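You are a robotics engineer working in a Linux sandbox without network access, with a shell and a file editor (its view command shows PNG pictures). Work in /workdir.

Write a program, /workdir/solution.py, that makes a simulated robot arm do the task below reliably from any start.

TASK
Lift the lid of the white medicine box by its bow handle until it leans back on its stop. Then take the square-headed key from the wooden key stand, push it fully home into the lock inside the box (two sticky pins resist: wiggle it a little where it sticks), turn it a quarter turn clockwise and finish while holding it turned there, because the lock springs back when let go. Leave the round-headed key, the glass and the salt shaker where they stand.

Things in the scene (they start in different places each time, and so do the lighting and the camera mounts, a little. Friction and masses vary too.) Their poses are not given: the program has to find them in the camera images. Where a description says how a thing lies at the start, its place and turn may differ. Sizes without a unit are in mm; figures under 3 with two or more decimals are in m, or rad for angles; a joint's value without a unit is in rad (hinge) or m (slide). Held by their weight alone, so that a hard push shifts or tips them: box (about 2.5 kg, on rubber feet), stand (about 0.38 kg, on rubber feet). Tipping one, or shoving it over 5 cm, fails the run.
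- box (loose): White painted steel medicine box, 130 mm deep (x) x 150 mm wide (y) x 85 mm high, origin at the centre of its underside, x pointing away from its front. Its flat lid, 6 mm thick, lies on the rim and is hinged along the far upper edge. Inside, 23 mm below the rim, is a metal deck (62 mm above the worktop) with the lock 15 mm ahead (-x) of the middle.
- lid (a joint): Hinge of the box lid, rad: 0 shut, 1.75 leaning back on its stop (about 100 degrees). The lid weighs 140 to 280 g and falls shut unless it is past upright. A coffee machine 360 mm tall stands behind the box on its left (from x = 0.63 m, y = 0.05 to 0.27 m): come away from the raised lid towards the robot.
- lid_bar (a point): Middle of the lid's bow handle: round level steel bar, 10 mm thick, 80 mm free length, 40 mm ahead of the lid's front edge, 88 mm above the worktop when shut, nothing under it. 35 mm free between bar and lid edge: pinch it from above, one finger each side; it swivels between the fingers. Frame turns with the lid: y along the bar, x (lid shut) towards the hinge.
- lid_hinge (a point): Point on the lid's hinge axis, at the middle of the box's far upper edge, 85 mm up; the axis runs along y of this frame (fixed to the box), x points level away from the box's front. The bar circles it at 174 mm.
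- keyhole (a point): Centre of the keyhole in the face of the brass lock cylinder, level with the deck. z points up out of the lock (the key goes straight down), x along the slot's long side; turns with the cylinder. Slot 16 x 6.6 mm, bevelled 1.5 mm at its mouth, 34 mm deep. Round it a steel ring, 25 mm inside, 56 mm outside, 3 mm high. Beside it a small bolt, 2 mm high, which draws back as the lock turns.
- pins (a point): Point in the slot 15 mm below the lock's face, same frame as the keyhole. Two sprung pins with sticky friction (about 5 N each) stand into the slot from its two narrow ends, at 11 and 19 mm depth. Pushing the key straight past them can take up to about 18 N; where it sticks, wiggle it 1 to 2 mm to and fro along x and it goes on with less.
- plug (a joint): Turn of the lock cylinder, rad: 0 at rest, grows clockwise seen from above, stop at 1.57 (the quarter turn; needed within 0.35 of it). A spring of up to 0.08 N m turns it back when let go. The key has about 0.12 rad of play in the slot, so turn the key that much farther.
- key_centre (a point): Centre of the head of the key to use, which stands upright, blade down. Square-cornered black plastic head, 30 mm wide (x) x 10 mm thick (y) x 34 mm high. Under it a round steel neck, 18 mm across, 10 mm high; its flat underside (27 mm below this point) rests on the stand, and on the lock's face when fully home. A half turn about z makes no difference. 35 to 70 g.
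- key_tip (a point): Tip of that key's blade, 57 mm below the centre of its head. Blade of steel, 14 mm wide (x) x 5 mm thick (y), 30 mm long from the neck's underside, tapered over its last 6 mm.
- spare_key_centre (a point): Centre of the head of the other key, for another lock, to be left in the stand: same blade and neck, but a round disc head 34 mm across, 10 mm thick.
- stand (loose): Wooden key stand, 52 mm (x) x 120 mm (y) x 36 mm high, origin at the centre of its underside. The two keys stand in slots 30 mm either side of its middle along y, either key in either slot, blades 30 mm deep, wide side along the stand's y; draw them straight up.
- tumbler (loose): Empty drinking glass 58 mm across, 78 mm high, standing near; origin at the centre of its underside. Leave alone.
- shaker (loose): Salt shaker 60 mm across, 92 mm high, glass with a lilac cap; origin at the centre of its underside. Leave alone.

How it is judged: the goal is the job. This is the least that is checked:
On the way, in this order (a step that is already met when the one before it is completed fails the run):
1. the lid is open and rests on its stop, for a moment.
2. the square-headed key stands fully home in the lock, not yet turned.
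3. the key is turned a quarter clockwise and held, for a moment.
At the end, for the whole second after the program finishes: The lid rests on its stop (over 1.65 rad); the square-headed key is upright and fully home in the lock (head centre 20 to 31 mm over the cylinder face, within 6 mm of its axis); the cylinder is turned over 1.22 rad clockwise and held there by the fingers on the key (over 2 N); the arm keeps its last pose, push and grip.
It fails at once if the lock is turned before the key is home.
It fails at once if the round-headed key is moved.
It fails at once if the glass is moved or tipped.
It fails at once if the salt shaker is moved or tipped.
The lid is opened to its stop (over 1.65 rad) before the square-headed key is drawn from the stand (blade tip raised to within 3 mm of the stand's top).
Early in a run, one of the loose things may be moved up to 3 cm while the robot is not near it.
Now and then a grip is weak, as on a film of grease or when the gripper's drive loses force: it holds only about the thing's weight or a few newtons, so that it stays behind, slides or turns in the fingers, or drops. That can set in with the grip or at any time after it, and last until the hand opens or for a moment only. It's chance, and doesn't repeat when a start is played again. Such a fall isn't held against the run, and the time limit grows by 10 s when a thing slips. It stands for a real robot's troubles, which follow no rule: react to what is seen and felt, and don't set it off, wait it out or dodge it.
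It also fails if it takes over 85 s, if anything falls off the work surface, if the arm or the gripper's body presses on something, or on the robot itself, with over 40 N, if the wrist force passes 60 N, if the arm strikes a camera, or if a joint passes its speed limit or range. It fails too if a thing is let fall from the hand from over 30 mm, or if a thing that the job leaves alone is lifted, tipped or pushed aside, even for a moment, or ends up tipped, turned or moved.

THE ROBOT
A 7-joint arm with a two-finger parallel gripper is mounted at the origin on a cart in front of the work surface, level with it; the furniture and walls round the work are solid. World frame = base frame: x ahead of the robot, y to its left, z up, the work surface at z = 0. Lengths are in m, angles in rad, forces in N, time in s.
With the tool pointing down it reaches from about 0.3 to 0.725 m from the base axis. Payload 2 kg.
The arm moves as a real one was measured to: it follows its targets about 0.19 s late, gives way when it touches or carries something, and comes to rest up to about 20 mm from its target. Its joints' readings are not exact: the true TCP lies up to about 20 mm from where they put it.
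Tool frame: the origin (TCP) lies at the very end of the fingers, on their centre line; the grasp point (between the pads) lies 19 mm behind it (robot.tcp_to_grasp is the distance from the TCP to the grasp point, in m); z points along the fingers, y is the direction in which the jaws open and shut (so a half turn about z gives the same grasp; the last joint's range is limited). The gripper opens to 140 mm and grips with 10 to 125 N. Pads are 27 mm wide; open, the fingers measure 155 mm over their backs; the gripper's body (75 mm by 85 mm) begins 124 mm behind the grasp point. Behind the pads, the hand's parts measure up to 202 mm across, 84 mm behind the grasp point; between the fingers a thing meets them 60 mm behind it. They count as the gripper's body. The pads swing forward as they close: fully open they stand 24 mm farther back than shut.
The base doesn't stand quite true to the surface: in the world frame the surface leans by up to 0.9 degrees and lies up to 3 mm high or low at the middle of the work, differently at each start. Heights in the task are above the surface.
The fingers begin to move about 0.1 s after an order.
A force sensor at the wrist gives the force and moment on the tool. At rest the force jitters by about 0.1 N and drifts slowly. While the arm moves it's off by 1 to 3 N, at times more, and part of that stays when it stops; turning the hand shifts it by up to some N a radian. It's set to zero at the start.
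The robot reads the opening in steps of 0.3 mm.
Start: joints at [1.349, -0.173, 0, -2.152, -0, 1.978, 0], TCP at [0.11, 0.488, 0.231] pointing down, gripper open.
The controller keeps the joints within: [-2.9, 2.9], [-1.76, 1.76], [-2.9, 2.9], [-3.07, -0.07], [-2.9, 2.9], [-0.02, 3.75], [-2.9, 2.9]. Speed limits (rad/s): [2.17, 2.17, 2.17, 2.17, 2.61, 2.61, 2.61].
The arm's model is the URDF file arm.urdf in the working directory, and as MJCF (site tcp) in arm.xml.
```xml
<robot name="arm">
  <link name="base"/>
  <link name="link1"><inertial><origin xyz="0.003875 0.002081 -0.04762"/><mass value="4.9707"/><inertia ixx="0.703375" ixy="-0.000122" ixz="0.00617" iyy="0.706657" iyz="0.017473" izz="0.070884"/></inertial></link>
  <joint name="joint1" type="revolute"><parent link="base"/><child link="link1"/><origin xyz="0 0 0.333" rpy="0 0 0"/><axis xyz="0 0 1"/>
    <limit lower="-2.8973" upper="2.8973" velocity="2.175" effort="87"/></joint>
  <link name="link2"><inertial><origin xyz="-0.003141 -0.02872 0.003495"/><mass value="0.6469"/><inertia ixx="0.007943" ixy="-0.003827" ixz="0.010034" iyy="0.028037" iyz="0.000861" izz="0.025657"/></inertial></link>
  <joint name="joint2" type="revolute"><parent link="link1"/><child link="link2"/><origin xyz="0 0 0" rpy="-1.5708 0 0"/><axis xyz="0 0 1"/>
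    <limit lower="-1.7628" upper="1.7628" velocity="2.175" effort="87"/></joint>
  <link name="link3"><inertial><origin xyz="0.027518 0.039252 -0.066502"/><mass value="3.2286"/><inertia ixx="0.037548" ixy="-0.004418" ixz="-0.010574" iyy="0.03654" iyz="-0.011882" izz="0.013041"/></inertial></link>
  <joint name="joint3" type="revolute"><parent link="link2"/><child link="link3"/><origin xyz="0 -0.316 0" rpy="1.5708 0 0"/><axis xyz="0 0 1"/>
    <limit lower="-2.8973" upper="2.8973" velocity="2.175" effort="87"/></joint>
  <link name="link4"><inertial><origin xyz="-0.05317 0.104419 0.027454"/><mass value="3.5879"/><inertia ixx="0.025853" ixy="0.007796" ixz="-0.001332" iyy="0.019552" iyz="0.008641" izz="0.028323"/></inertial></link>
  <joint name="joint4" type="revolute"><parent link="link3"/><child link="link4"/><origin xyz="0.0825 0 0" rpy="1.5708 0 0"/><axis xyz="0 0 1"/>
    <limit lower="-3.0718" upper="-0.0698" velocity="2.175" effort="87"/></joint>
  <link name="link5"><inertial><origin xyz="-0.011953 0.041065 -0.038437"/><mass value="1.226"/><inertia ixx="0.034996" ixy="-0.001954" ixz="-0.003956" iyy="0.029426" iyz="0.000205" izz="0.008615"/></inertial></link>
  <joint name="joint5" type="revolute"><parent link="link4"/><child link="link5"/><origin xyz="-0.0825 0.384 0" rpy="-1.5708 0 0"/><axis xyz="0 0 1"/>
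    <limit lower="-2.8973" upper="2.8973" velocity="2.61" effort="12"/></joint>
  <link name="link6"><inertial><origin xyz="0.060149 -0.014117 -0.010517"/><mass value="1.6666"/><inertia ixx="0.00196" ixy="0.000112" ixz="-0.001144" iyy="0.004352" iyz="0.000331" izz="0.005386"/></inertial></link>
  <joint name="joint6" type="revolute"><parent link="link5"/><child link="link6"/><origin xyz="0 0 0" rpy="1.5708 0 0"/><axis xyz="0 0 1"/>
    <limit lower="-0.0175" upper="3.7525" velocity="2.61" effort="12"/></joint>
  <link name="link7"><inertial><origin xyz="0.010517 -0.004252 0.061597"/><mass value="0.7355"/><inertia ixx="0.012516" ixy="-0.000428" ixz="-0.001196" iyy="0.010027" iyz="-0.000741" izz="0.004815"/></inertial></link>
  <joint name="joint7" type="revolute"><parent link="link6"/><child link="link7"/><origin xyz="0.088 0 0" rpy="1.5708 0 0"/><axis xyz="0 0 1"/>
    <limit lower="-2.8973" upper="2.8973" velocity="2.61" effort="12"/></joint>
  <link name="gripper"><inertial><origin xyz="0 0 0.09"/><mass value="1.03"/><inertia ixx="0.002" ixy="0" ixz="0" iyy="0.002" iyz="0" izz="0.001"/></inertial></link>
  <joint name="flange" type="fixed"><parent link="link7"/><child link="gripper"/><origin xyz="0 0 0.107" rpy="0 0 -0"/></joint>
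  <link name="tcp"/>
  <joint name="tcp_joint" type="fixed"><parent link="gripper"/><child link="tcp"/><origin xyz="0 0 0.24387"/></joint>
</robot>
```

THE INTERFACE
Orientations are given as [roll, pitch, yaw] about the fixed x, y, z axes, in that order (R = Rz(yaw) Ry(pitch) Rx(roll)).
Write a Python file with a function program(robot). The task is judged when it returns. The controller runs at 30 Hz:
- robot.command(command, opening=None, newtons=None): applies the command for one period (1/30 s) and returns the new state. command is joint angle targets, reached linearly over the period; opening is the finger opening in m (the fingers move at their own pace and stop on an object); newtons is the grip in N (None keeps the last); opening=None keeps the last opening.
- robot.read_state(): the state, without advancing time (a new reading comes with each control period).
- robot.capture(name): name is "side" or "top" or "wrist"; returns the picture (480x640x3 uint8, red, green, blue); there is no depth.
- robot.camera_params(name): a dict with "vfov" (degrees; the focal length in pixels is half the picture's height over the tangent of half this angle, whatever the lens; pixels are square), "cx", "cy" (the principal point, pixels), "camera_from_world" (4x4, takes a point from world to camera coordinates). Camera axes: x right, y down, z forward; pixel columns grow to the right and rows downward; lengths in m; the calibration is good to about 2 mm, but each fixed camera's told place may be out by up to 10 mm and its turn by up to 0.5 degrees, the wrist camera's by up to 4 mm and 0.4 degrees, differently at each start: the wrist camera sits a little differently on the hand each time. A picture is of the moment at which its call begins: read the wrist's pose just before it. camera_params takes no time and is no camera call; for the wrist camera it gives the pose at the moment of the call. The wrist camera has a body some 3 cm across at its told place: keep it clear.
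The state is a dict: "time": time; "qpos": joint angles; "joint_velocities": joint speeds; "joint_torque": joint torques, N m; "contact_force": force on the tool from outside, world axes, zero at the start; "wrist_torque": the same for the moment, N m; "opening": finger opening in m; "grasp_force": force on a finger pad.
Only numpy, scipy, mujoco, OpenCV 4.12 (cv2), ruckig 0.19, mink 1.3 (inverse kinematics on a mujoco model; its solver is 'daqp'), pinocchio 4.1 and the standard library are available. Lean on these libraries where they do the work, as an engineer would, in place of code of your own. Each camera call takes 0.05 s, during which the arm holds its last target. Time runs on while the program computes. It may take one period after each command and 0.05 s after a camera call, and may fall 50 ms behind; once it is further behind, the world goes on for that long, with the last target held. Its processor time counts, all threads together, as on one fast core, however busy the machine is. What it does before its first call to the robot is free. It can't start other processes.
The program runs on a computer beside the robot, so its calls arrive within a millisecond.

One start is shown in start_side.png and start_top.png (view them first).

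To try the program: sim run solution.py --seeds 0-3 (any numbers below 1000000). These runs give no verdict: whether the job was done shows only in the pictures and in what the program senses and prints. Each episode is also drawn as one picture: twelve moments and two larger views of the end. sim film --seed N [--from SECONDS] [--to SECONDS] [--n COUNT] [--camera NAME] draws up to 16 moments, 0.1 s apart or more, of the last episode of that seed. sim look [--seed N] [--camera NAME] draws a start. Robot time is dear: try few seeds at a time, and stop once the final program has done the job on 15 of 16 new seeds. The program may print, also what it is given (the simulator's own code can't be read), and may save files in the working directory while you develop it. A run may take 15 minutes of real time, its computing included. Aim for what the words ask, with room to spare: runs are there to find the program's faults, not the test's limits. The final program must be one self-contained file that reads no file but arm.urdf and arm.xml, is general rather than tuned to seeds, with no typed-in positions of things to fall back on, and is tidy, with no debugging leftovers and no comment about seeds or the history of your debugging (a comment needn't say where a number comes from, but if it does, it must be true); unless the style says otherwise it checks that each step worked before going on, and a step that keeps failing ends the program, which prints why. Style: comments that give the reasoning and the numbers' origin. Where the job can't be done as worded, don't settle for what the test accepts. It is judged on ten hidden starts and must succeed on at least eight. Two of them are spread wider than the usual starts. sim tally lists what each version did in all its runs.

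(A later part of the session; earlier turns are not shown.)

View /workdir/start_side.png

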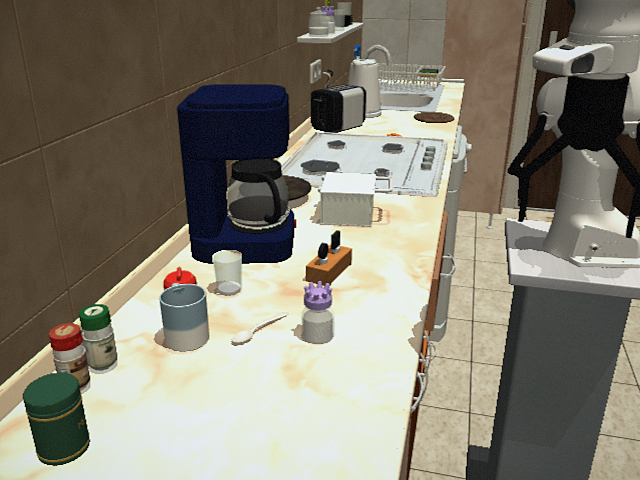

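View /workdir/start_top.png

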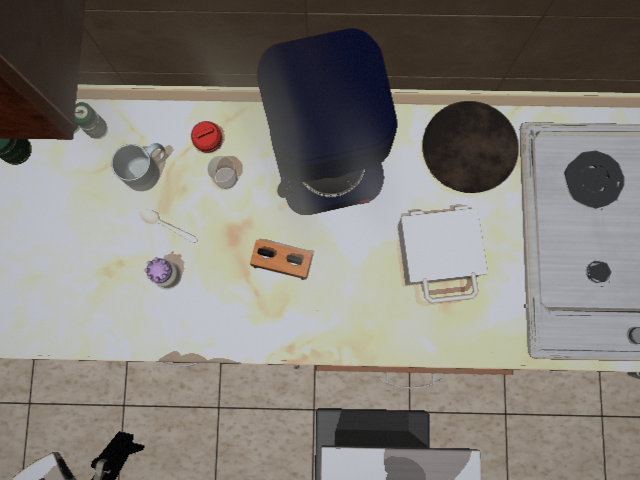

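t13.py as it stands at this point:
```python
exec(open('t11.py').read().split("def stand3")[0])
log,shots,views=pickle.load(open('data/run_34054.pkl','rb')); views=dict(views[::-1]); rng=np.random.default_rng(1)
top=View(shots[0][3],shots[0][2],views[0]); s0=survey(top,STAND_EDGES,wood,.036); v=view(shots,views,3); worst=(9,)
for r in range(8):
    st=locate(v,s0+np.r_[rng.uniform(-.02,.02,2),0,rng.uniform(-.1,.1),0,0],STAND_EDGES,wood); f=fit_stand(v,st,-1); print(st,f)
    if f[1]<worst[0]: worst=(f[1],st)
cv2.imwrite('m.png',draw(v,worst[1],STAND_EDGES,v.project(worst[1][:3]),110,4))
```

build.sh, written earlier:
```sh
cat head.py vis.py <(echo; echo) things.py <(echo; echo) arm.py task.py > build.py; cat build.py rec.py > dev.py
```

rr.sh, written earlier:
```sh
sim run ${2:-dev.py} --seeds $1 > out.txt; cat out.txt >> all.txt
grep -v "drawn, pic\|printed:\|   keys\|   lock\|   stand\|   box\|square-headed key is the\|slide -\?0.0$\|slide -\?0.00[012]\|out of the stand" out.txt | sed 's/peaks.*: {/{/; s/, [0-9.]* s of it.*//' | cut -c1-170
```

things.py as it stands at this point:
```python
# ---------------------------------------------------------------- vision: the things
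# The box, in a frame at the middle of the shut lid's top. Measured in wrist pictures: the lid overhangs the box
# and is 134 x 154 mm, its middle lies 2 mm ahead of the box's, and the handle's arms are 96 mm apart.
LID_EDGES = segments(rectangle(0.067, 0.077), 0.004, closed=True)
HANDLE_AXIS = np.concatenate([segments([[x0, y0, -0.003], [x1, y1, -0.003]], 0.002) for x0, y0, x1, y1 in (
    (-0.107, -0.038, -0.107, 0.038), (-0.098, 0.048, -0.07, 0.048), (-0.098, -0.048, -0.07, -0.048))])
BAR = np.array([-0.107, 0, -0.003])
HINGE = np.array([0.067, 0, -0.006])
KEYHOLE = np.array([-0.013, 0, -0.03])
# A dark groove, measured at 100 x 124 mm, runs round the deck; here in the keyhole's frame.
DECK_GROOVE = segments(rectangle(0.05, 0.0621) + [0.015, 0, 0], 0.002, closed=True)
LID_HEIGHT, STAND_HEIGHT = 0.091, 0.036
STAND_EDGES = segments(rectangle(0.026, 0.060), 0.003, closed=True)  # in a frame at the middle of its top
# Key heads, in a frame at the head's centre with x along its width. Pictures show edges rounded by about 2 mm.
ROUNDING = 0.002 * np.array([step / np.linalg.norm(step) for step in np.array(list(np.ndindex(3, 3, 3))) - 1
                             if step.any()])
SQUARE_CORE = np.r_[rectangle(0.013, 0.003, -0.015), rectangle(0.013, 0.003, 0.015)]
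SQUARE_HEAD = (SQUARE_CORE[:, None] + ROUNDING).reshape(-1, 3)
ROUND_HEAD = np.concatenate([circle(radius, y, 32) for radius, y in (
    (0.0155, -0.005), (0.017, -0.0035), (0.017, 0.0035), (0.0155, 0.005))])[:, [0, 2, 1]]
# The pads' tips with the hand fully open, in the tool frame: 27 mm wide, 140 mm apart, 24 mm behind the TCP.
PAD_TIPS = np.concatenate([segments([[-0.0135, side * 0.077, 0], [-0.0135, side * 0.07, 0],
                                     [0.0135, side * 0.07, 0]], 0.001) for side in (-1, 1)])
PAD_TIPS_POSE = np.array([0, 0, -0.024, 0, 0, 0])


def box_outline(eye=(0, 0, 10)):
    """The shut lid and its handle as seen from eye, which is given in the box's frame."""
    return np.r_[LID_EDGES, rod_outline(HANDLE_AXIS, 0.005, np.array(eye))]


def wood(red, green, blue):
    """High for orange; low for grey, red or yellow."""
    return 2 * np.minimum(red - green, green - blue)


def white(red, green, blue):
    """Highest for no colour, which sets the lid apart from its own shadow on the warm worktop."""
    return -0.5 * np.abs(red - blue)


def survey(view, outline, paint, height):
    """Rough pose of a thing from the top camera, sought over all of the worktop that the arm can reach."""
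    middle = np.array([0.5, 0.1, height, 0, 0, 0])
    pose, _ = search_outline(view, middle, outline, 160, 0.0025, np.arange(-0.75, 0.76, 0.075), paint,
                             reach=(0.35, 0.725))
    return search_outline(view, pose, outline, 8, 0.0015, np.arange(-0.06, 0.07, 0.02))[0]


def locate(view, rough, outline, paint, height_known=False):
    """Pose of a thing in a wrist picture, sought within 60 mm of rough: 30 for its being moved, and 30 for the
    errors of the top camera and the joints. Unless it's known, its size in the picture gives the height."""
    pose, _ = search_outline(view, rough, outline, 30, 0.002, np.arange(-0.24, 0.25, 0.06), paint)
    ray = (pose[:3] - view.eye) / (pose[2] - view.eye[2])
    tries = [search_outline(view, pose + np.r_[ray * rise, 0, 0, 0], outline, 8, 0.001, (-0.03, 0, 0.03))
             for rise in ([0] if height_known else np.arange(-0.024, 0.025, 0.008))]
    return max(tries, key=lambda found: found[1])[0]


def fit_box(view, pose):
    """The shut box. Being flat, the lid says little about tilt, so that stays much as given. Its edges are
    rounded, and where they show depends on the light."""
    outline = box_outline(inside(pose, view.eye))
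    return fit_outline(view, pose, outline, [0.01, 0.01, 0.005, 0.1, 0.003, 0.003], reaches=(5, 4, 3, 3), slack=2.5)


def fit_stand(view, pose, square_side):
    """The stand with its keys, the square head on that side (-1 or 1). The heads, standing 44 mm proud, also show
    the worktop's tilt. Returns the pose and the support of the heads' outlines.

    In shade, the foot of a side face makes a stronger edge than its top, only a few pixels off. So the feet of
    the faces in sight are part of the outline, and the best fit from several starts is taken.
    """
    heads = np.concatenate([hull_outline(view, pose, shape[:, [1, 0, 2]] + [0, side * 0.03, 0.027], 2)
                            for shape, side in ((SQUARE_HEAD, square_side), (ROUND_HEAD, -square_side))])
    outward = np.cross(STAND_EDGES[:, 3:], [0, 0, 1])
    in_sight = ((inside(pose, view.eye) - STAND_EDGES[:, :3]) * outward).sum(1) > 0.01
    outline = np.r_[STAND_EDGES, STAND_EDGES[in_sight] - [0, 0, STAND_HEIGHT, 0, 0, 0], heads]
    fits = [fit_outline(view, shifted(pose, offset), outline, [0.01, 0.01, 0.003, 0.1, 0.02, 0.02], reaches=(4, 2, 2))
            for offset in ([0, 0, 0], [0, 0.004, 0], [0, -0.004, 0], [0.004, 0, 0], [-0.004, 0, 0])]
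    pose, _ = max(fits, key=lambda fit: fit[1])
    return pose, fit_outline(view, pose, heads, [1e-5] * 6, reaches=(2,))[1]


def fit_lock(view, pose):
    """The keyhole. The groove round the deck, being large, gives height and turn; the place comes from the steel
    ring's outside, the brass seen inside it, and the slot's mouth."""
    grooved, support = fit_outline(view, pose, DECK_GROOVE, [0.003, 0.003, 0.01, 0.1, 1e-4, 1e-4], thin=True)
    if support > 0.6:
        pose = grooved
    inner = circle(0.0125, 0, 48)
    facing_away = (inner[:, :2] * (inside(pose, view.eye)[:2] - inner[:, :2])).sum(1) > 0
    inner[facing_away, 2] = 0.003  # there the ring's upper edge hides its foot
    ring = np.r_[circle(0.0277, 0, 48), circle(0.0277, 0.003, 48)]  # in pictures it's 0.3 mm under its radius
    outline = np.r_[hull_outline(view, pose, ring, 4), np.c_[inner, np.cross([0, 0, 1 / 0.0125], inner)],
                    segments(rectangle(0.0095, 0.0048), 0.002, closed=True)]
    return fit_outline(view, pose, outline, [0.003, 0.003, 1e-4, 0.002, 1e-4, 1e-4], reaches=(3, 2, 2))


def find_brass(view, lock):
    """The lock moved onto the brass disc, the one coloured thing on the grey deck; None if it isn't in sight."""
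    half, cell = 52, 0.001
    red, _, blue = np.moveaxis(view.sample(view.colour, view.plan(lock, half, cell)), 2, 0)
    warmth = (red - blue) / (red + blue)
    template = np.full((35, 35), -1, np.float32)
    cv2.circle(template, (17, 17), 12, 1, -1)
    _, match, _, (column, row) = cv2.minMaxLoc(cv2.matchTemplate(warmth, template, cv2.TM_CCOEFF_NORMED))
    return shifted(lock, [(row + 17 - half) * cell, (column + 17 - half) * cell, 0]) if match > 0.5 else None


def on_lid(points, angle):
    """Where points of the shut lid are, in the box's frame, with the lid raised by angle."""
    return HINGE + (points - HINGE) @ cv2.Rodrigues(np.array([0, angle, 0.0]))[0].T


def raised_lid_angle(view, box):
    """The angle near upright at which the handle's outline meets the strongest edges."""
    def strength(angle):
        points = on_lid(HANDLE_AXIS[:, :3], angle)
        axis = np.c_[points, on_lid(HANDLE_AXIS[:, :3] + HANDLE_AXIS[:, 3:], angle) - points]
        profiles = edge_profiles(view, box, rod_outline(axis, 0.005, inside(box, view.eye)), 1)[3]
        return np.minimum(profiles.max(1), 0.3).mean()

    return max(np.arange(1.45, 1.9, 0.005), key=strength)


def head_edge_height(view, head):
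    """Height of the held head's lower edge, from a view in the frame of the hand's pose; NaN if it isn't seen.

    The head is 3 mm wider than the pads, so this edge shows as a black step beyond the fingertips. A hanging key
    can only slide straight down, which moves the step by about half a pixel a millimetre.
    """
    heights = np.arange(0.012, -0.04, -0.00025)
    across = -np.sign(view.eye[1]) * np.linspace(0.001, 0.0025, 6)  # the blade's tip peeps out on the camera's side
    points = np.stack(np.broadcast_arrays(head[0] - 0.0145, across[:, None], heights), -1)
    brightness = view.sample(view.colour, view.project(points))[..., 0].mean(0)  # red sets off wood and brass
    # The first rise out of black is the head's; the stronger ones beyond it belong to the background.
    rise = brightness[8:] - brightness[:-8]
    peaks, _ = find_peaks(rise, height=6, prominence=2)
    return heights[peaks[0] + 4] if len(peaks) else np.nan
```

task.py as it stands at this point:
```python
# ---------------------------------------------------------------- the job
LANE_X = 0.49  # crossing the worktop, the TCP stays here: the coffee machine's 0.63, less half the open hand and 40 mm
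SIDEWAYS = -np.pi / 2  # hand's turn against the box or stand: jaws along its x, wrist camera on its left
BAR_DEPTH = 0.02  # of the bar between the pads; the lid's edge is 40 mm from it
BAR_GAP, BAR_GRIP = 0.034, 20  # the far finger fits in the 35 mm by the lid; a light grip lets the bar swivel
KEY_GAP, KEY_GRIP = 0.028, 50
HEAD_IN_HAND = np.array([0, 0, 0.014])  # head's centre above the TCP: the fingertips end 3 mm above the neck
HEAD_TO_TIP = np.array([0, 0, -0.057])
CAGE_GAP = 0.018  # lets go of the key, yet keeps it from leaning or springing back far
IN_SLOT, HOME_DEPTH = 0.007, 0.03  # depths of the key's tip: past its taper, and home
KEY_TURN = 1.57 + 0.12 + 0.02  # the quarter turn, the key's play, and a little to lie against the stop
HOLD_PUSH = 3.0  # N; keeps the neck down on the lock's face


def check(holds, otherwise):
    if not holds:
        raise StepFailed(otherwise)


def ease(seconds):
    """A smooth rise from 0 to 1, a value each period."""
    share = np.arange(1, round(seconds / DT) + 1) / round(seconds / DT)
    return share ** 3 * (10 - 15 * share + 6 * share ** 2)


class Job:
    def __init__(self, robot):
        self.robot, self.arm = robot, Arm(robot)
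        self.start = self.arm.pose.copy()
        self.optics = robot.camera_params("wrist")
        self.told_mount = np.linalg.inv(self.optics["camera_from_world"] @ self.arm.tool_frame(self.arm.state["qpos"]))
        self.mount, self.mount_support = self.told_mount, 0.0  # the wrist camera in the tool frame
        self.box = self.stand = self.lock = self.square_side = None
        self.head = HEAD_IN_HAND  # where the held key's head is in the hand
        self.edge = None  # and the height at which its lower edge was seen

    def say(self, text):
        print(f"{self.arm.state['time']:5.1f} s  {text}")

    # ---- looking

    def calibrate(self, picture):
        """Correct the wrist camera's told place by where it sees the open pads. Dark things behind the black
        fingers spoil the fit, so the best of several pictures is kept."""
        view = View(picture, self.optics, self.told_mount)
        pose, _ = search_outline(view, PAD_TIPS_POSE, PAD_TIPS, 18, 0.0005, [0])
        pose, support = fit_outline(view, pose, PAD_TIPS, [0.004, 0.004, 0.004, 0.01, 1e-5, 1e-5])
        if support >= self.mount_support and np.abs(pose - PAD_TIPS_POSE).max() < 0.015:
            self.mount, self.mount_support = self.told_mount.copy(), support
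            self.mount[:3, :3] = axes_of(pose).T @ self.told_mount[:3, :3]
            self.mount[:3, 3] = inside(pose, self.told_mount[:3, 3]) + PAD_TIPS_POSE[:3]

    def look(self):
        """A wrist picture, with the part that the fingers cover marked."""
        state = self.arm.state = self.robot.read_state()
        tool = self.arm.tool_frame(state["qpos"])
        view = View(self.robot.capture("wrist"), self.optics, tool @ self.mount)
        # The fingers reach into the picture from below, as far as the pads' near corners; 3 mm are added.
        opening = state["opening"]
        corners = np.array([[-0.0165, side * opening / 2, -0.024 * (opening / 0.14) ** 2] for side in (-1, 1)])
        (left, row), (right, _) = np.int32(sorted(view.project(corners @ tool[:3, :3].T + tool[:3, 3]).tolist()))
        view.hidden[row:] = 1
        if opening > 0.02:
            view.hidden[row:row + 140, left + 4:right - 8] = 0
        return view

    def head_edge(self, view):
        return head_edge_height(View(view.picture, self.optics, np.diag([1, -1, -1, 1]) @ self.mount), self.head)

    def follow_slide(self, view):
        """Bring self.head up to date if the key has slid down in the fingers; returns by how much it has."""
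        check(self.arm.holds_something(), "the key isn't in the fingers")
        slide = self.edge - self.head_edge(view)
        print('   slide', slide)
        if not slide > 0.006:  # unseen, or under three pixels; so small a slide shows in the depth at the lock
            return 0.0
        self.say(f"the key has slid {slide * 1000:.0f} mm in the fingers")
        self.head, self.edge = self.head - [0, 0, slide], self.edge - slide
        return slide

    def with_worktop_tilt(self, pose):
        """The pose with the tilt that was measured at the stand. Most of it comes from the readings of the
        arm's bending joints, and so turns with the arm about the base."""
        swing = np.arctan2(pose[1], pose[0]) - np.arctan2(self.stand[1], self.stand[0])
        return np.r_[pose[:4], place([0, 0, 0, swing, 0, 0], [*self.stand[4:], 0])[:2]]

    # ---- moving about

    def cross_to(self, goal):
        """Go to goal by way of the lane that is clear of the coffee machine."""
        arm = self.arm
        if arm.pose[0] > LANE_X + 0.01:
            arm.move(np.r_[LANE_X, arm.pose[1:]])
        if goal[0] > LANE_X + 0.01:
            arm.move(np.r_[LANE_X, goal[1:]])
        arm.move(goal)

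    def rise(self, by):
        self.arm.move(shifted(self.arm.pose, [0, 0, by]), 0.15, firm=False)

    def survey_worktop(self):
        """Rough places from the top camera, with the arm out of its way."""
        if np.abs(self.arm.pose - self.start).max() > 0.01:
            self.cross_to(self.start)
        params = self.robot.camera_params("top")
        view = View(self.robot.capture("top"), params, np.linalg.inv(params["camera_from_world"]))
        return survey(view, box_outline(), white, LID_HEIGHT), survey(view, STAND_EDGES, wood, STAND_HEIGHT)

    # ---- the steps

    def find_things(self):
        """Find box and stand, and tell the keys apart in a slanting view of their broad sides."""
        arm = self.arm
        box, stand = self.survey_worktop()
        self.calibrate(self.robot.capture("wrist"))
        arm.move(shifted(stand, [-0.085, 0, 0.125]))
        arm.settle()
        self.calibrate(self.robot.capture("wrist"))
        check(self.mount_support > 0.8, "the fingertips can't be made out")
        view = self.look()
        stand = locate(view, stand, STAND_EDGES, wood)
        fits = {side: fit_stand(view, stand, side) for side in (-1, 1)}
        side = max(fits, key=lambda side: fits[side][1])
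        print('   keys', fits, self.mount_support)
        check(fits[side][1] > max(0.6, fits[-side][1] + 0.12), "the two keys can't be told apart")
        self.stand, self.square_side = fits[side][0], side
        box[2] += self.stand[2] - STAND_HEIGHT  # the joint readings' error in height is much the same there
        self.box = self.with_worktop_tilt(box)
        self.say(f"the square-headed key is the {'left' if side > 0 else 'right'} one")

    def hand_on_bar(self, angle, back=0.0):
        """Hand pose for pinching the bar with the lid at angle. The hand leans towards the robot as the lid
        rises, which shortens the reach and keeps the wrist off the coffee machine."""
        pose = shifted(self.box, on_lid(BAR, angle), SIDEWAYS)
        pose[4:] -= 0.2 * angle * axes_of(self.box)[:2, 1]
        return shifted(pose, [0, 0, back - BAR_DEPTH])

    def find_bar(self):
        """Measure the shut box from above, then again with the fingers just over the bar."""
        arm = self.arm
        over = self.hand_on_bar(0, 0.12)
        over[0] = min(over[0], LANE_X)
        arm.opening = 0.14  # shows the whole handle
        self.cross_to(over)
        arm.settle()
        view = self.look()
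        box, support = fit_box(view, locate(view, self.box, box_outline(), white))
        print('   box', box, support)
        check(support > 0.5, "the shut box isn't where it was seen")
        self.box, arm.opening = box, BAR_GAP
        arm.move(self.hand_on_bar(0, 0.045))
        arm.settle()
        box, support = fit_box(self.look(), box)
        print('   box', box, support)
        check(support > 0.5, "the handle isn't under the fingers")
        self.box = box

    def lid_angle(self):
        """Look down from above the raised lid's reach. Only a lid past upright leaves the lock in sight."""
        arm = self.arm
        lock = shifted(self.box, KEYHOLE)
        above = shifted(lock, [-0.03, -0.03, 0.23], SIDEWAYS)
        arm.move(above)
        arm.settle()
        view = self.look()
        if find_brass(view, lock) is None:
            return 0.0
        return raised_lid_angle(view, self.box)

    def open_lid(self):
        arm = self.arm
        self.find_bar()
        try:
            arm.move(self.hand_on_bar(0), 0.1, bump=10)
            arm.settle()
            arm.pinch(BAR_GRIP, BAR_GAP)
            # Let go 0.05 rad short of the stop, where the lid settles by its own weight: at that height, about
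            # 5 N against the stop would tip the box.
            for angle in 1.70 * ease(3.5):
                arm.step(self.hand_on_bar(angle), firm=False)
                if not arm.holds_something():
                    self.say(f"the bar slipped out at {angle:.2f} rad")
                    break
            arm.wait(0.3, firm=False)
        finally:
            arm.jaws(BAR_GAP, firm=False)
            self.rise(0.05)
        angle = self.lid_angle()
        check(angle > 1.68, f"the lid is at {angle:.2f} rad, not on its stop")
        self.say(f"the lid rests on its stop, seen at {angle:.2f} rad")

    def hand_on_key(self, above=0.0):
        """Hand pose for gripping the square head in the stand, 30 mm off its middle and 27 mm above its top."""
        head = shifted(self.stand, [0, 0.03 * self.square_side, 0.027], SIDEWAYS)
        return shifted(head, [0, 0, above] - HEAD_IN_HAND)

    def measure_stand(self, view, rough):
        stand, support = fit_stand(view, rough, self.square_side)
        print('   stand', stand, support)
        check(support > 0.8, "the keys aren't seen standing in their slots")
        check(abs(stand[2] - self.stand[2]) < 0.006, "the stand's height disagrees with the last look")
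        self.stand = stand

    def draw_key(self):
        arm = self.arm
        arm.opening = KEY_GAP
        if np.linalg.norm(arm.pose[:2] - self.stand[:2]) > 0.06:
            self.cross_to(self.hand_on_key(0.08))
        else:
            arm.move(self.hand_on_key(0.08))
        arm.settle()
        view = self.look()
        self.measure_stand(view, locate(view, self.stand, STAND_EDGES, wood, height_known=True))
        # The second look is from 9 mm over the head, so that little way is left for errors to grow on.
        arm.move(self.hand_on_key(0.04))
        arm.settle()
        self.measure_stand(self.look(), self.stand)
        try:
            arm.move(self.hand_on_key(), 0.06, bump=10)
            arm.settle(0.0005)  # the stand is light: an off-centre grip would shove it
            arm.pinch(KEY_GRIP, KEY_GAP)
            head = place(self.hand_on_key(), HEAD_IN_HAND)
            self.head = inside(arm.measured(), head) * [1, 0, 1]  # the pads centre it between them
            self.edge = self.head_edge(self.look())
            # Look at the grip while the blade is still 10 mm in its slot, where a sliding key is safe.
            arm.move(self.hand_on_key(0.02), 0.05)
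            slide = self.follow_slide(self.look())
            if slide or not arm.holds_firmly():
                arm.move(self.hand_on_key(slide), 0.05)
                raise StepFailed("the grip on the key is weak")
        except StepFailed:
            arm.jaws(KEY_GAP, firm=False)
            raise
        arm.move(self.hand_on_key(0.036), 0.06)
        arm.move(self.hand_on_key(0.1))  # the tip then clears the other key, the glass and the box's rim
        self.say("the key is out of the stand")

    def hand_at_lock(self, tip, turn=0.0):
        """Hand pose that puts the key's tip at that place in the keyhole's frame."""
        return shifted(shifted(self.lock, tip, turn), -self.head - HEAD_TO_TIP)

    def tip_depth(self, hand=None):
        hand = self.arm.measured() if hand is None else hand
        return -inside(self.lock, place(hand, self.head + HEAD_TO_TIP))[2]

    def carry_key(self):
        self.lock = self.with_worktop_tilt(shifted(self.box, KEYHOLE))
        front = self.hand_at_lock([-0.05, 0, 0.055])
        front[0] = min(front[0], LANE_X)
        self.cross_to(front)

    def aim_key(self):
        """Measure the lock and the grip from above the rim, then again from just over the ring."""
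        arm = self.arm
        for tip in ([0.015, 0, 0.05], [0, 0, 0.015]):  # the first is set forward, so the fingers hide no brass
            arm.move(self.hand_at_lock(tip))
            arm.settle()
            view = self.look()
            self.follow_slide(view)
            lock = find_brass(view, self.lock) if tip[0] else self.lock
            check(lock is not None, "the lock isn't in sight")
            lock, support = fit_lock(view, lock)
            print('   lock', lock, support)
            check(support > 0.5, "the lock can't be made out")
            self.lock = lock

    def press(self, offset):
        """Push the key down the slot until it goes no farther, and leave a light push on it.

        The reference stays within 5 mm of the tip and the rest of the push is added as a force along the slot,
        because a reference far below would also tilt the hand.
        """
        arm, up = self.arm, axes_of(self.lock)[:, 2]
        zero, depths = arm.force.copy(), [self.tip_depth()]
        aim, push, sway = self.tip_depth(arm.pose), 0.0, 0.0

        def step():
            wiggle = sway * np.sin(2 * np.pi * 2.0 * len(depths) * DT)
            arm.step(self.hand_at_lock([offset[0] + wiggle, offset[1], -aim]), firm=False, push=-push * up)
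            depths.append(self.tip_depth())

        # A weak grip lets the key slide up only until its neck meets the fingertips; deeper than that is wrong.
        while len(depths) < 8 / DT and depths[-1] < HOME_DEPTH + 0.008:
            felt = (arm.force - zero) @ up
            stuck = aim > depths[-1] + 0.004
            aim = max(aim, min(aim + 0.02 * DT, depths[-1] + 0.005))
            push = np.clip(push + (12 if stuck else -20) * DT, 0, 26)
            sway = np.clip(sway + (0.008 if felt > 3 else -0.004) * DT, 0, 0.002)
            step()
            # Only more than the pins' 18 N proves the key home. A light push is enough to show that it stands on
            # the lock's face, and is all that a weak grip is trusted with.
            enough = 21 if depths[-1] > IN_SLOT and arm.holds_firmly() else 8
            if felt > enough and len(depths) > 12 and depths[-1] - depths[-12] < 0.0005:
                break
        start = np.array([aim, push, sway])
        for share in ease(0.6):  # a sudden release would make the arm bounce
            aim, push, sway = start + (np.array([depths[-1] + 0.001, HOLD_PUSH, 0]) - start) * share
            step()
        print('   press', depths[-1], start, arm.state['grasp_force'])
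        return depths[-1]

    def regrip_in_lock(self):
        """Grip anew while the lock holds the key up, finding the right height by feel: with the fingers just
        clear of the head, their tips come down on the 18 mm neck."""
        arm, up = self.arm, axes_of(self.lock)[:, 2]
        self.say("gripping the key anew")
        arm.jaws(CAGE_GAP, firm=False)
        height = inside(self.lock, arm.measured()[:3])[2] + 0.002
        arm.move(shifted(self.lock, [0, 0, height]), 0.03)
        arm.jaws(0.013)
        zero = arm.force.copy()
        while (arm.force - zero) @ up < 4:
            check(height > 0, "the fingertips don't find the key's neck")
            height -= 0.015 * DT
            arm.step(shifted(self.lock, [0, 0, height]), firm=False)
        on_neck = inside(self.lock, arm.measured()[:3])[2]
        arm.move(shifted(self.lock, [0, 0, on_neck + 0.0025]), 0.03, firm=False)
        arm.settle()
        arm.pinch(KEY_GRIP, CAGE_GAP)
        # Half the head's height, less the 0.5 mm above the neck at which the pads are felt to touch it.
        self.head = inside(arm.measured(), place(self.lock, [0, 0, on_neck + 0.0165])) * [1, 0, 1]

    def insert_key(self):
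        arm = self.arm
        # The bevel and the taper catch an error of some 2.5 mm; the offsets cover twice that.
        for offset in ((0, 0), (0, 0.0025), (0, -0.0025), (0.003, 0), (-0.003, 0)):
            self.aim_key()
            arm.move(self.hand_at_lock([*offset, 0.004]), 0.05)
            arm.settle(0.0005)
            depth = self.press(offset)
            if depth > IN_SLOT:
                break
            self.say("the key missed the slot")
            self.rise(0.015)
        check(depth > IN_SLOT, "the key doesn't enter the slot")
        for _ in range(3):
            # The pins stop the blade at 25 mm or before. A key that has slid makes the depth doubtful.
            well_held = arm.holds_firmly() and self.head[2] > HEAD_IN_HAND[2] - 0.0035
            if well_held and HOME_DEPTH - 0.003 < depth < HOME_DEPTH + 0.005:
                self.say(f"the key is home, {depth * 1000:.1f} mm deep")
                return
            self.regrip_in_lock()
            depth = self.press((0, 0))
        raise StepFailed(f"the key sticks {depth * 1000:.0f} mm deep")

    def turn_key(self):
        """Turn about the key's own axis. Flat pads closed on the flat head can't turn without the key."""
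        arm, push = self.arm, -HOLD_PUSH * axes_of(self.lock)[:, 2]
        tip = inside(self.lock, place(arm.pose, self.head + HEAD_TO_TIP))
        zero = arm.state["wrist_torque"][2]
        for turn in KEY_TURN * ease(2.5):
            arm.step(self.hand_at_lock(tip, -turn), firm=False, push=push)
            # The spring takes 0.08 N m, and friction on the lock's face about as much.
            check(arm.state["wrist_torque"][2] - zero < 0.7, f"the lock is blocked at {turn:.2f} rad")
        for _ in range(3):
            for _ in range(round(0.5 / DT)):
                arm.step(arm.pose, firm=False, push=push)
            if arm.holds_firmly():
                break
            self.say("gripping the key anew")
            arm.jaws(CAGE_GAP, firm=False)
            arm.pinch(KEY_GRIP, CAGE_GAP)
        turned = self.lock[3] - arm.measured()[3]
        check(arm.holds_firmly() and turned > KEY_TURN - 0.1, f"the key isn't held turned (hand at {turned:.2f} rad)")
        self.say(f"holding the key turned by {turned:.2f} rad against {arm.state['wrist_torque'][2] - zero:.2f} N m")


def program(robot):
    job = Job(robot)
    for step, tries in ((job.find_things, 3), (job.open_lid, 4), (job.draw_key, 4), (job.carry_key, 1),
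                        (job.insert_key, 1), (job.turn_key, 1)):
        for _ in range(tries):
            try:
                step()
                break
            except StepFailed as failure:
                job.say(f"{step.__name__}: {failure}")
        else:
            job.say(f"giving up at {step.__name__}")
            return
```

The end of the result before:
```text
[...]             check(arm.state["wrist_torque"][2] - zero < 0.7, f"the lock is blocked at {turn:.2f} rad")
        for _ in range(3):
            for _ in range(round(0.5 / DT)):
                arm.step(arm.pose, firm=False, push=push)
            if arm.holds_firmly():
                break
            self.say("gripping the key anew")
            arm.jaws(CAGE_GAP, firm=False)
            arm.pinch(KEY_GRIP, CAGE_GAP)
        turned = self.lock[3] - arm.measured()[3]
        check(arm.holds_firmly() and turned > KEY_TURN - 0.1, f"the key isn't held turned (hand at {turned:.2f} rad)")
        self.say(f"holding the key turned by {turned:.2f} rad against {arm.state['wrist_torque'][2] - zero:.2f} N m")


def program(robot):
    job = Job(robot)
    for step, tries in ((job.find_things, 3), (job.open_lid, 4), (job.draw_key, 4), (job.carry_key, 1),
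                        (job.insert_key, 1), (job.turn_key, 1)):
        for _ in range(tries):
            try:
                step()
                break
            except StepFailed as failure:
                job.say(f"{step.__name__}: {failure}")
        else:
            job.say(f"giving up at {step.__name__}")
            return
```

```bash
cd /workdir && python - <<'E'
s=open('things.py').read()
old=s[s.index('    In shade, the foot of a side face'):s.index('    pose, _ = max(fits, key=lambda fit: fit[1])')]
new='''    In shade, the foot of a side face makes a stronger edge than its top, and the given pose may lie on that. So
    the feet of the faces in sight are part of the outline, and the best fit from several starts is taken.
    """
    heads = np.concatenate([hull_outline(view, pose, shape[:, [1, 0, 2]] + [0, side * 0.03, 0.027], 2)
                            for shape, side in ((SQUARE_HEAD, square_side), (ROUND_HEAD, -square_side))])
    eye = inside(pose, view.eye)
    beyond = ((eye - STAND_EDGES[:, :3]) * np.cross(STAND_EDGES[:, 3:], [0, 0, 1])).sum(1)
    outline = np.r_[STAND_EDGES, STAND_EDGES[beyond > 0.01] - [0, 0, STAND_HEIGHT, 0, 0, 0], heads]
    foot_to_top = (np.clip(eye[:2], [-0.026, -0.06], [0.026, 0.06]) - eye[:2]) * STAND_HEIGHT / (eye[2] + STAND_HEIGHT)
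    starts = ([0, 0], [0, 0.004], [0, -0.004], [0.004, 0], [-0.004, 0], foot_to_top)
    fits = [fit_outline(view, shifted(pose, [*start, 0]), outline, [0.01, 0.01, 0.003, 0.1, 0.02, 0.02], (4, 2, 2))
            for start in starts]
'''
s=s.replace(old,new); open('things.py','w').write(s)
s=open('task.py').read()
s=s.replace("max(0.6, fits[-side][1] + 0.12)","max(0.8, fits[-side][1] + 0.12)"); open('task.py','w').write(s)
E
bash build.sh; export OMP_NUM_THREADS=1; python t13.py; python t12.py
```

```text
[ 0.5541  0.272   0.044  -0.2912  0.      0.    ] (array([ 0.5646,  0.2684,  0.0486, -0.2973,  0.0063, -0.0285]), np.float64(1.0))
[ 0.5534  0.2728  0.044  -0.3253  0.      0.    ] (array([ 0.5646,  0.2684,  0.0486, -0.2974,  0.006 , -0.0287]), np.float64(1.0))
[ 0.5531  0.2721  0.044  -0.2701  0.      0.    ] (array([ 0.5646,  0.2684,  0.0485, -0.2971,  0.0066, -0.0285]), np.float64(1.0))
[ 0.5499  0.2731  0.052  -0.2724  0.      0.    ] (array([ 0.5644,  0.2685,  0.049 , -0.2977,  0.0053, -0.0294]), np.float64(1.0))
[ 0.5628  0.2684  0.052  -0.3194  0.      0.    ] (array([ 0.5644,  0.2685,  0.049 , -0.2977,  0.0054, -0.0294]), np.float64(1.0))
[ 0.5535  0.2721  0.044  -0.2994  0.      0.    ] (array([ 0.5646,  0.2684,  0.0485, -0.2973,  0.0063, -0.0284]), np.float64(1.0))
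[ 0.5532  0.2724  0.044  -0.2899  0.      0.    ] (array([ 0.5646,  0.2684,  0.0485, -0.2972,  0.0063, -0.0285]), np.float64(1.0))
[ 0.5627  0.2689  0.052  -0.3039  0.      0.    ] (array([ 0.5644,  0.2685,  0.0489, -0.2976,  0.0056, -0.0293]), np.float64(1.0))
00829 [1.   0.46 1.   1.   0.95 0.97] wrong 0.52 [-2.  1. -1.  2.  3.  3.] spread 0.0 0.0 0.0 t0.29
01688 [1.   0.55 0.97 0.99 0.99 0.99] wrong 0.59 [-1. -0. -2.  4. -2. -7.] spread 0.0 0.0 0.1 t0.26
03214 [0.99 0.53 1.   1.   0.99 0.99] wrong 0.66 [-1. -1. -2.  3. -9.  4.] spread 0.0 0.0 0.4 t0.28
06822 [0.98 0.52 0.96 0.98 0.96 0.99] wrong 0.52 [-1.  0. -2.  1. -7. -0.] spread 0.0 0.0 0.0 t0.26
11328 [0.94 0.46 0.99 0.96 0.99 0.99] wrong 0.50 [-2.  0. -2.  4. -4. -1.] spread 0.0 0.0 0.0 t0.28
11895 [1.   0.45 1.   1.   0.97 0.99] wrong 0.55 [-1. -1. -2.  3. -9.  1.] spread 0.0 0.0 0.0 t0.26
20486 [1.   0.55 0.99 0.99 0.99 0.99] wrong 0.56 [-1.  0. -2.  4. -5. -3.] spread 0.0 0.0 0.0 t0.29
21863 [1.   0.51 0.99 1.   0.99 0.99] wrong 0.53 [-1.  2. -1.  1.  1. -6.] spread 0.0 0.0 0.0 t0.26
25598 [1.   0.5  0.98 0.99 0.93 0.95] wrong 0.52 [-1.  0. -2.  3. -1.  3.] spread 0.2 1.0 0.0 t0.28
34054 [1.   0.47 1.   1.   0.84 0.81] wrong 0.53 [-1. -1. -3.  3. -8.  4.] spread 0.0 0.0 1.0 t0.28
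35048 [0.99 0.47 0.99 0.97 0.96 0.99] wrong 0.53 [-2.  1. -2. -0. -4.  1.] spread 0.0 0.0 0.0 t0.27
37529 [1.   0.48 1.   1.   0.98 0.99] wrong 0.49 [-1.  0. -2.  1. -1. -3.] spread 0.1 0.0 0.0 t0.28
47480 [1.   0.52 0.99 0.97 0.98 1.  ] wrong 0.53 [-1.  0. -2.  2. -1. -5.] spread 0.0 0.0 0.1 t0.28
48410 [0.98 0.53 1.   0.99 0.99 0.98] wrong 0.54 [-2.  1. -2.  1.  1.  1.] spread 0.0 0.0 0.1 t0.27
49734 [0.98 0.52 1.   1.   0.99 0.98] wrong 0.58 [-0. -0. -1.  2. -5. -2.] spread 0.0 0.0 0.0 t0.28
50251 [1.   0.48 0.96 0.99 0.99 0.99] wrong 0.49 [-0. -1. -1.  3. -5. -1.] spread 0.0 0.0 0.0 t0.27
51570 [1.   0.5  1.   0.99 0.99 0.99] wrong 0.55 [-1.  1. -2.  3.  3. -6.] spread 0.0 0.0 0.1 t0.28
58473 [0.99 0.53 1.   1.   0.99 0.99] wrong 0.59 [-2.  1. -2.  2. -0. -3.] spread 0.0 0.0 0.0 t0.26
59600 [1.   0.56 0.96 1.   0.99 0.99] wrong 0.57 [-1. -0. -2.  1. -6.  8.] spread 0.0 0.0 0.0 t0.28
60007 [1.   0.55 1.   1.   0.99 0.98] wrong 0.57 [-1.  0. -3.  1. -8. -0.] spread 0.0 0.0 0.1 t0.26
63911 [1.   0.55 0.99 1.   0.99 0.99] wrong 0.56 [-0. -1. -2.  3. -8. -2.] spread 0.0 0.0 0.0 t0.28
65318 [0.99 0.54 1.   1.   0.98 0.99] wrong 0.66 [-1. -0. -3.  2. -7.  6.] spread 0.0 0.0 0.0 t0.26
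68410 [1.   0.53 1.   1.   0.98 0.98] wrong 0.56 [-1. -0. -2.  2. -3.  3.] spread 0.0 0.0 0.0 t0.27
86682 [1.   0.56 0.95 0.99 0.97 0.99] wrong 0.59 [ -1.  -1.  -2.   4. -17.  -1.] spread 0.0 0.0 0.1 t0.28
90799 [0.99 0.59 0.98 0.99 0.98 0.99] wrong 0.63 [-3.  0. -2.  2. -8.  9.] spread 0.0 0.0 0.0 t0.27
92801 [0.99 0.53 1.   1.   0.98 0.99] wrong 0.54 [-1.  1. -2.  0.  3. -5.] spread 0.0 0.0 0.0 t0.27
96170 [1.   0.53 0.99 0.99 0.99 0.99] wrong 0.54 [-1. -1. -1.  2. -8. -2.] spread 0.0 0.0 0.0 t0.28
98255 [1.   0.48 0.98 1.   0.96 0.97] wrong 0.66 [ -1.  -1.  -2.   3. -12.  -2.] spread 0.0 0.0 0.1 t0.27
98276 [1.   0.52 1.   1.   0.99 0.99] wrong 0.53 [-1. -1. -2.  5. -5.  0.] spread 0.0 0.0 0.0 t0.27
98937 [0.93 0.51 0.99 1.   0.99 0.99] wrong 0.54 [-3.  1. -2.  1. -4.  4.] spread 0.0 0.0 0.0 t0.28
```

```bash
cd /workdir && python - <<'E'
s=open('task.py').read()
s=s.replace("arm.move(self.hand_on_key(0.1))  # the tip then clears the other key, the glass and the box's rim","arm.move(self.hand_on_key(0.12))  # the tip then clears the tallest thing in the way, the shaker, by 34 mm")
s=s.replace("front = self.hand_at_lock([-0.05, 0, 0.055])","front = self.hand_at_lock([-0.05, 0, 0.064])  # as high as the key was lifted")
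s=s.replace("(job.carry_key, 1)","(job.carry_key, 2)")
open('task.py','w').write(s)
E
bash build.sh
cat > inj.py <<'E'

# fault injection
_F=dict(bar=1,stand=1,miss=1,turn=1)
_step=Arm.step; _J=[None]; _ji=Job.__init__
def _jinit(s,r): _ji(s,r); _J[0]=s
Job.__init__=_jinit
_hob=Job.hand_on_bar
def hob(s,a,back=0.0):
    if _F['bar'] and a>0.25: _F['bar']=0; s.arm.opening=0.02
    return _hob(s,a,back)
Job.hand_on_bar=hob
_fs=Job.follow_slide
def fs(s,v):
    r=_fs(s,v)
    if _F['stand']: _F['stand']=0; return 1e-4
    return r
Job.follow_slide=fs
_ak=Job.aim_key
def ak(s):
    _ak(s)
    if _F['miss']: _F['miss']=0; s.lock=shifted(s.lock,[0,0.006,0])
Job.aim_key=ak
_hf=Arm.holds_firmly
def hf(s):
    j=_J[0]
    if _F['turn'] and j.lock is not None and j.lock[3]-s.pose[3]>1.6: _F['turn']=0; return False
    return _hf(s)
Arm.holds_firmly=hf
E
cat dev.py inj.py > dev_inj.py; bash rr.sh 209,141; bash rr.sh 215 dev_inj.py
```

```text
seed 209: ran (36.43 s
  {'wrist_N': 21.76, 'joint_speed': 0.6}
    id 58473
     14.0 s  the lid rests on its stop, seen at 1.77 rad
       press 0.03021810313338878 [ 0.0359 19.3333  0.002 ] 50.39423882961273
     32.1 s  the key is home, 30.2 mm deep
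     35.1 s  holding the key turned by 1.71 rad against 0.08 N m
seed 141: ran (36.7 s
  {'wrist_N': 22.08, 'joint_speed': 0.62}
    id 34054
     13.8 s  the lid rests on its stop, seen at 1.76 rad
       press 0.029759470328862957 [ 0.0355 20.1333  0.002 ] 50.10850667953491
     32.4 s  the key is home, 29.8 mm deep
     35.4 s  holding the key turned by 1.71 rad against 0.02 N m
2 run
seed 215: ran (55.7 s
  {'wrist_N': 20.91, 'joint_speed': 0.63}
    id 91307
      8.5 s  the bar slipped out at 0.33 rad
     11.5 s  open_lid: the lid is at 0.00 rad, not on its stop
     22.0 s  the lid rests on its stop, seen at 1.75 rad
     29.1 s  draw_key: the grip on the key is weak
       press 0.00018898112734808286 [0.0056 7.6    0.002 ] 50.013495683670044
     42.0 s  the key missed the slot
       press 0.03000960464822947 [ 0.0357 20.2667  0.002 ] 50.065258741378784
     50.2 s  the key is home, 30.0 mm deep
     53.2 s  gripping the key anew
     54.4 s  holding the key turned by 1.71 rad against 0.10 N m
1 run
```

```bash
cd /workdir && grep -i "pic" out.txt; ls -t pics | head -3
```

```text
seed 215 drawn, picture: /workdir/pics/film_54_215.png
film_54_215.png
film_53_209.png
film_53_141.png
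```

View /workdir/pics/film_54_215.png

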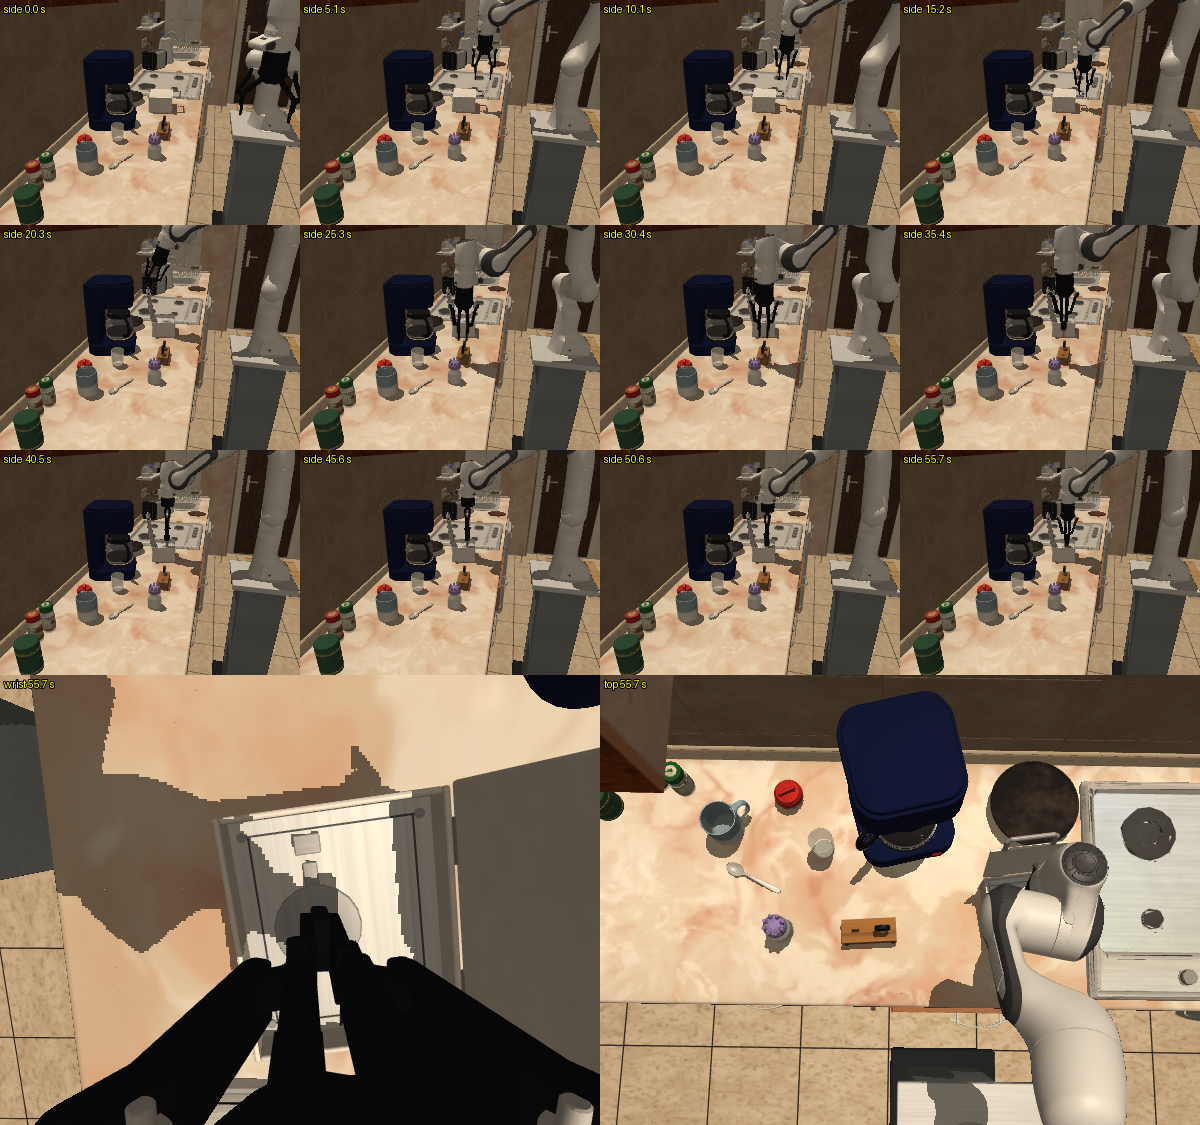

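```bash
cd /workdir && sed -i "/^ *print('   /d" task.py && python - <<'E'
s=open('task.py').read()
s=s.replace('''LANE_X = 0.49  # crossing the worktop, the TCP stays here: the coffee machine's 0.63, less half the open hand and 40 mm
''','''LANE_X = 0.49  # for crossing the worktop: the coffee machine's 0.63, less half the open hand, less 40 mm to spare
''')
s=s.replace('''def program(robot):
    job''','''def program(robot):
    """Run the steps in order. Those with several tries begin by looking again; the last two retry within."""
    job''')
open('task.py','w').write(s)
E
bash build.sh; cp build.py solution.py; awk 'length>120{print FILENAME": "FNR": "length}' solution.py; wc -l solution.py; python -m pyflakes solution.py 2>&1 | head; grep -n -i "seed\|debug\|print(" solution.py
python - <<'E'
import ast,re
src=open('/workdir/solution.py').read(); t=ast.parse(src)
names=set()
for n in ast.walk(t):
    if isinstance(n,(ast.FunctionDef,ast.ClassDef)): names.add(n.name)
    if isinstance(n,ast.Name) and isinstance(n.ctx,ast.Store): names.add(n.id)
    if isinstance(n,ast.arg): names.add(n.arg)
    if isinstance(n,ast.alias): names.add(n.asname or n.name)
print([n for n in names if len(re.findall(r'\b'+n+r'\b',src))<2])
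E
sed -n 15,25p solution.py; grep -n -B3 "^# -----" solution.py
```

```bash
cd /workdir && bash rr.sh 300-303 solution.py; grep "picture" out.txt
```

```text
887 solution.py
551:        print(f"{self.arm.state['time']:5.1f} s  {text}")
['program']
cv2.setNumThreads(1)


class StepFailed(Exception):
    """A step's check didn't hold; the message says what was seen or felt."""


# ---------------------------------------------------------------- vision: fitting known outlines to pictures
def axes_of(pose):
    c, s = np.cos(pose[3]), np.sin(pose[3])
    return cv2.Rodrigues(np.array([pose[4], pose[5], 0.0]))[0] @ [[c, -s, 0], [s, c, 0], [0, 0, 1]]
19-    """A step's check didn't hold; the message says what was seen or felt."""
20-
21-
22:# ---------------------------------------------------------------- vision: fitting known outlines to pictures
--
210-    return best[1], best[0]
211-
212-
213:# ---------------------------------------------------------------- vision: the things
--
354-    return heights[peaks[0] + 4] if len(peaks) else np.nan
355-
356-
357:# ---------------------------------------------------------------- the arm
--
511-        raise StepFailed(f"no firm grip: {felt}")
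512-
513-
514:# ---------------------------------------------------------------- the job
```

```text
seed 300: ran (42.57 s
  {'wrist_N': 21.98, 'joint_speed': 0.62}
     13.9 s  the lid rests on its stop, seen at 1.78 rad
     22.0 s  draw_key: the grip on the key is weak
     38.3 s  the key is home, 30.5 mm deep
     41.3 s  holding the key turned by 1.69 rad against 0.08 N m
seed 301: ran (42.62 s
  {'wrist_N': 21.46, 'joint_speed': 0.62}
     14.2 s  the lid rests on its stop, seen at 1.76 rad
     21.9 s  draw_key: the grip on the key is weak
     38.3 s  the key is home, 29.9 mm deep
     41.3 s  holding the key turned by 1.71 rad against 0.11 N m
seed 302: ran (34.08 s
  {'wrist_N': 20.44, 'joint_speed': 0.62}
     13.9 s  the lid rests on its stop, seen at 1.77 rad
     29.8 s  the key is home, 29.7 mm deep
     32.8 s  holding the key turned by 1.71 rad against 0.09 N m
seed 303: ran (36.86 s
  {'wrist_N': 21.47, 'joint_speed': 0.63}
     14.2 s  the lid rests on its stop, seen at 1.77 rad
     32.6 s  the key is home, 30.3 mm deep
     35.6 s  holding the key turned by 1.71 rad against 0.17 N m
4 run
seed 300 drawn, picture: /workdir/pics/film_58_300.png
seed 301 drawn, picture: /workdir/pics/film_58_301.png
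seed 302 drawn, picture: /workdir/pics/film_58_302.png
seed 303 drawn, picture: /workdir/pics/film_58_303.png
```

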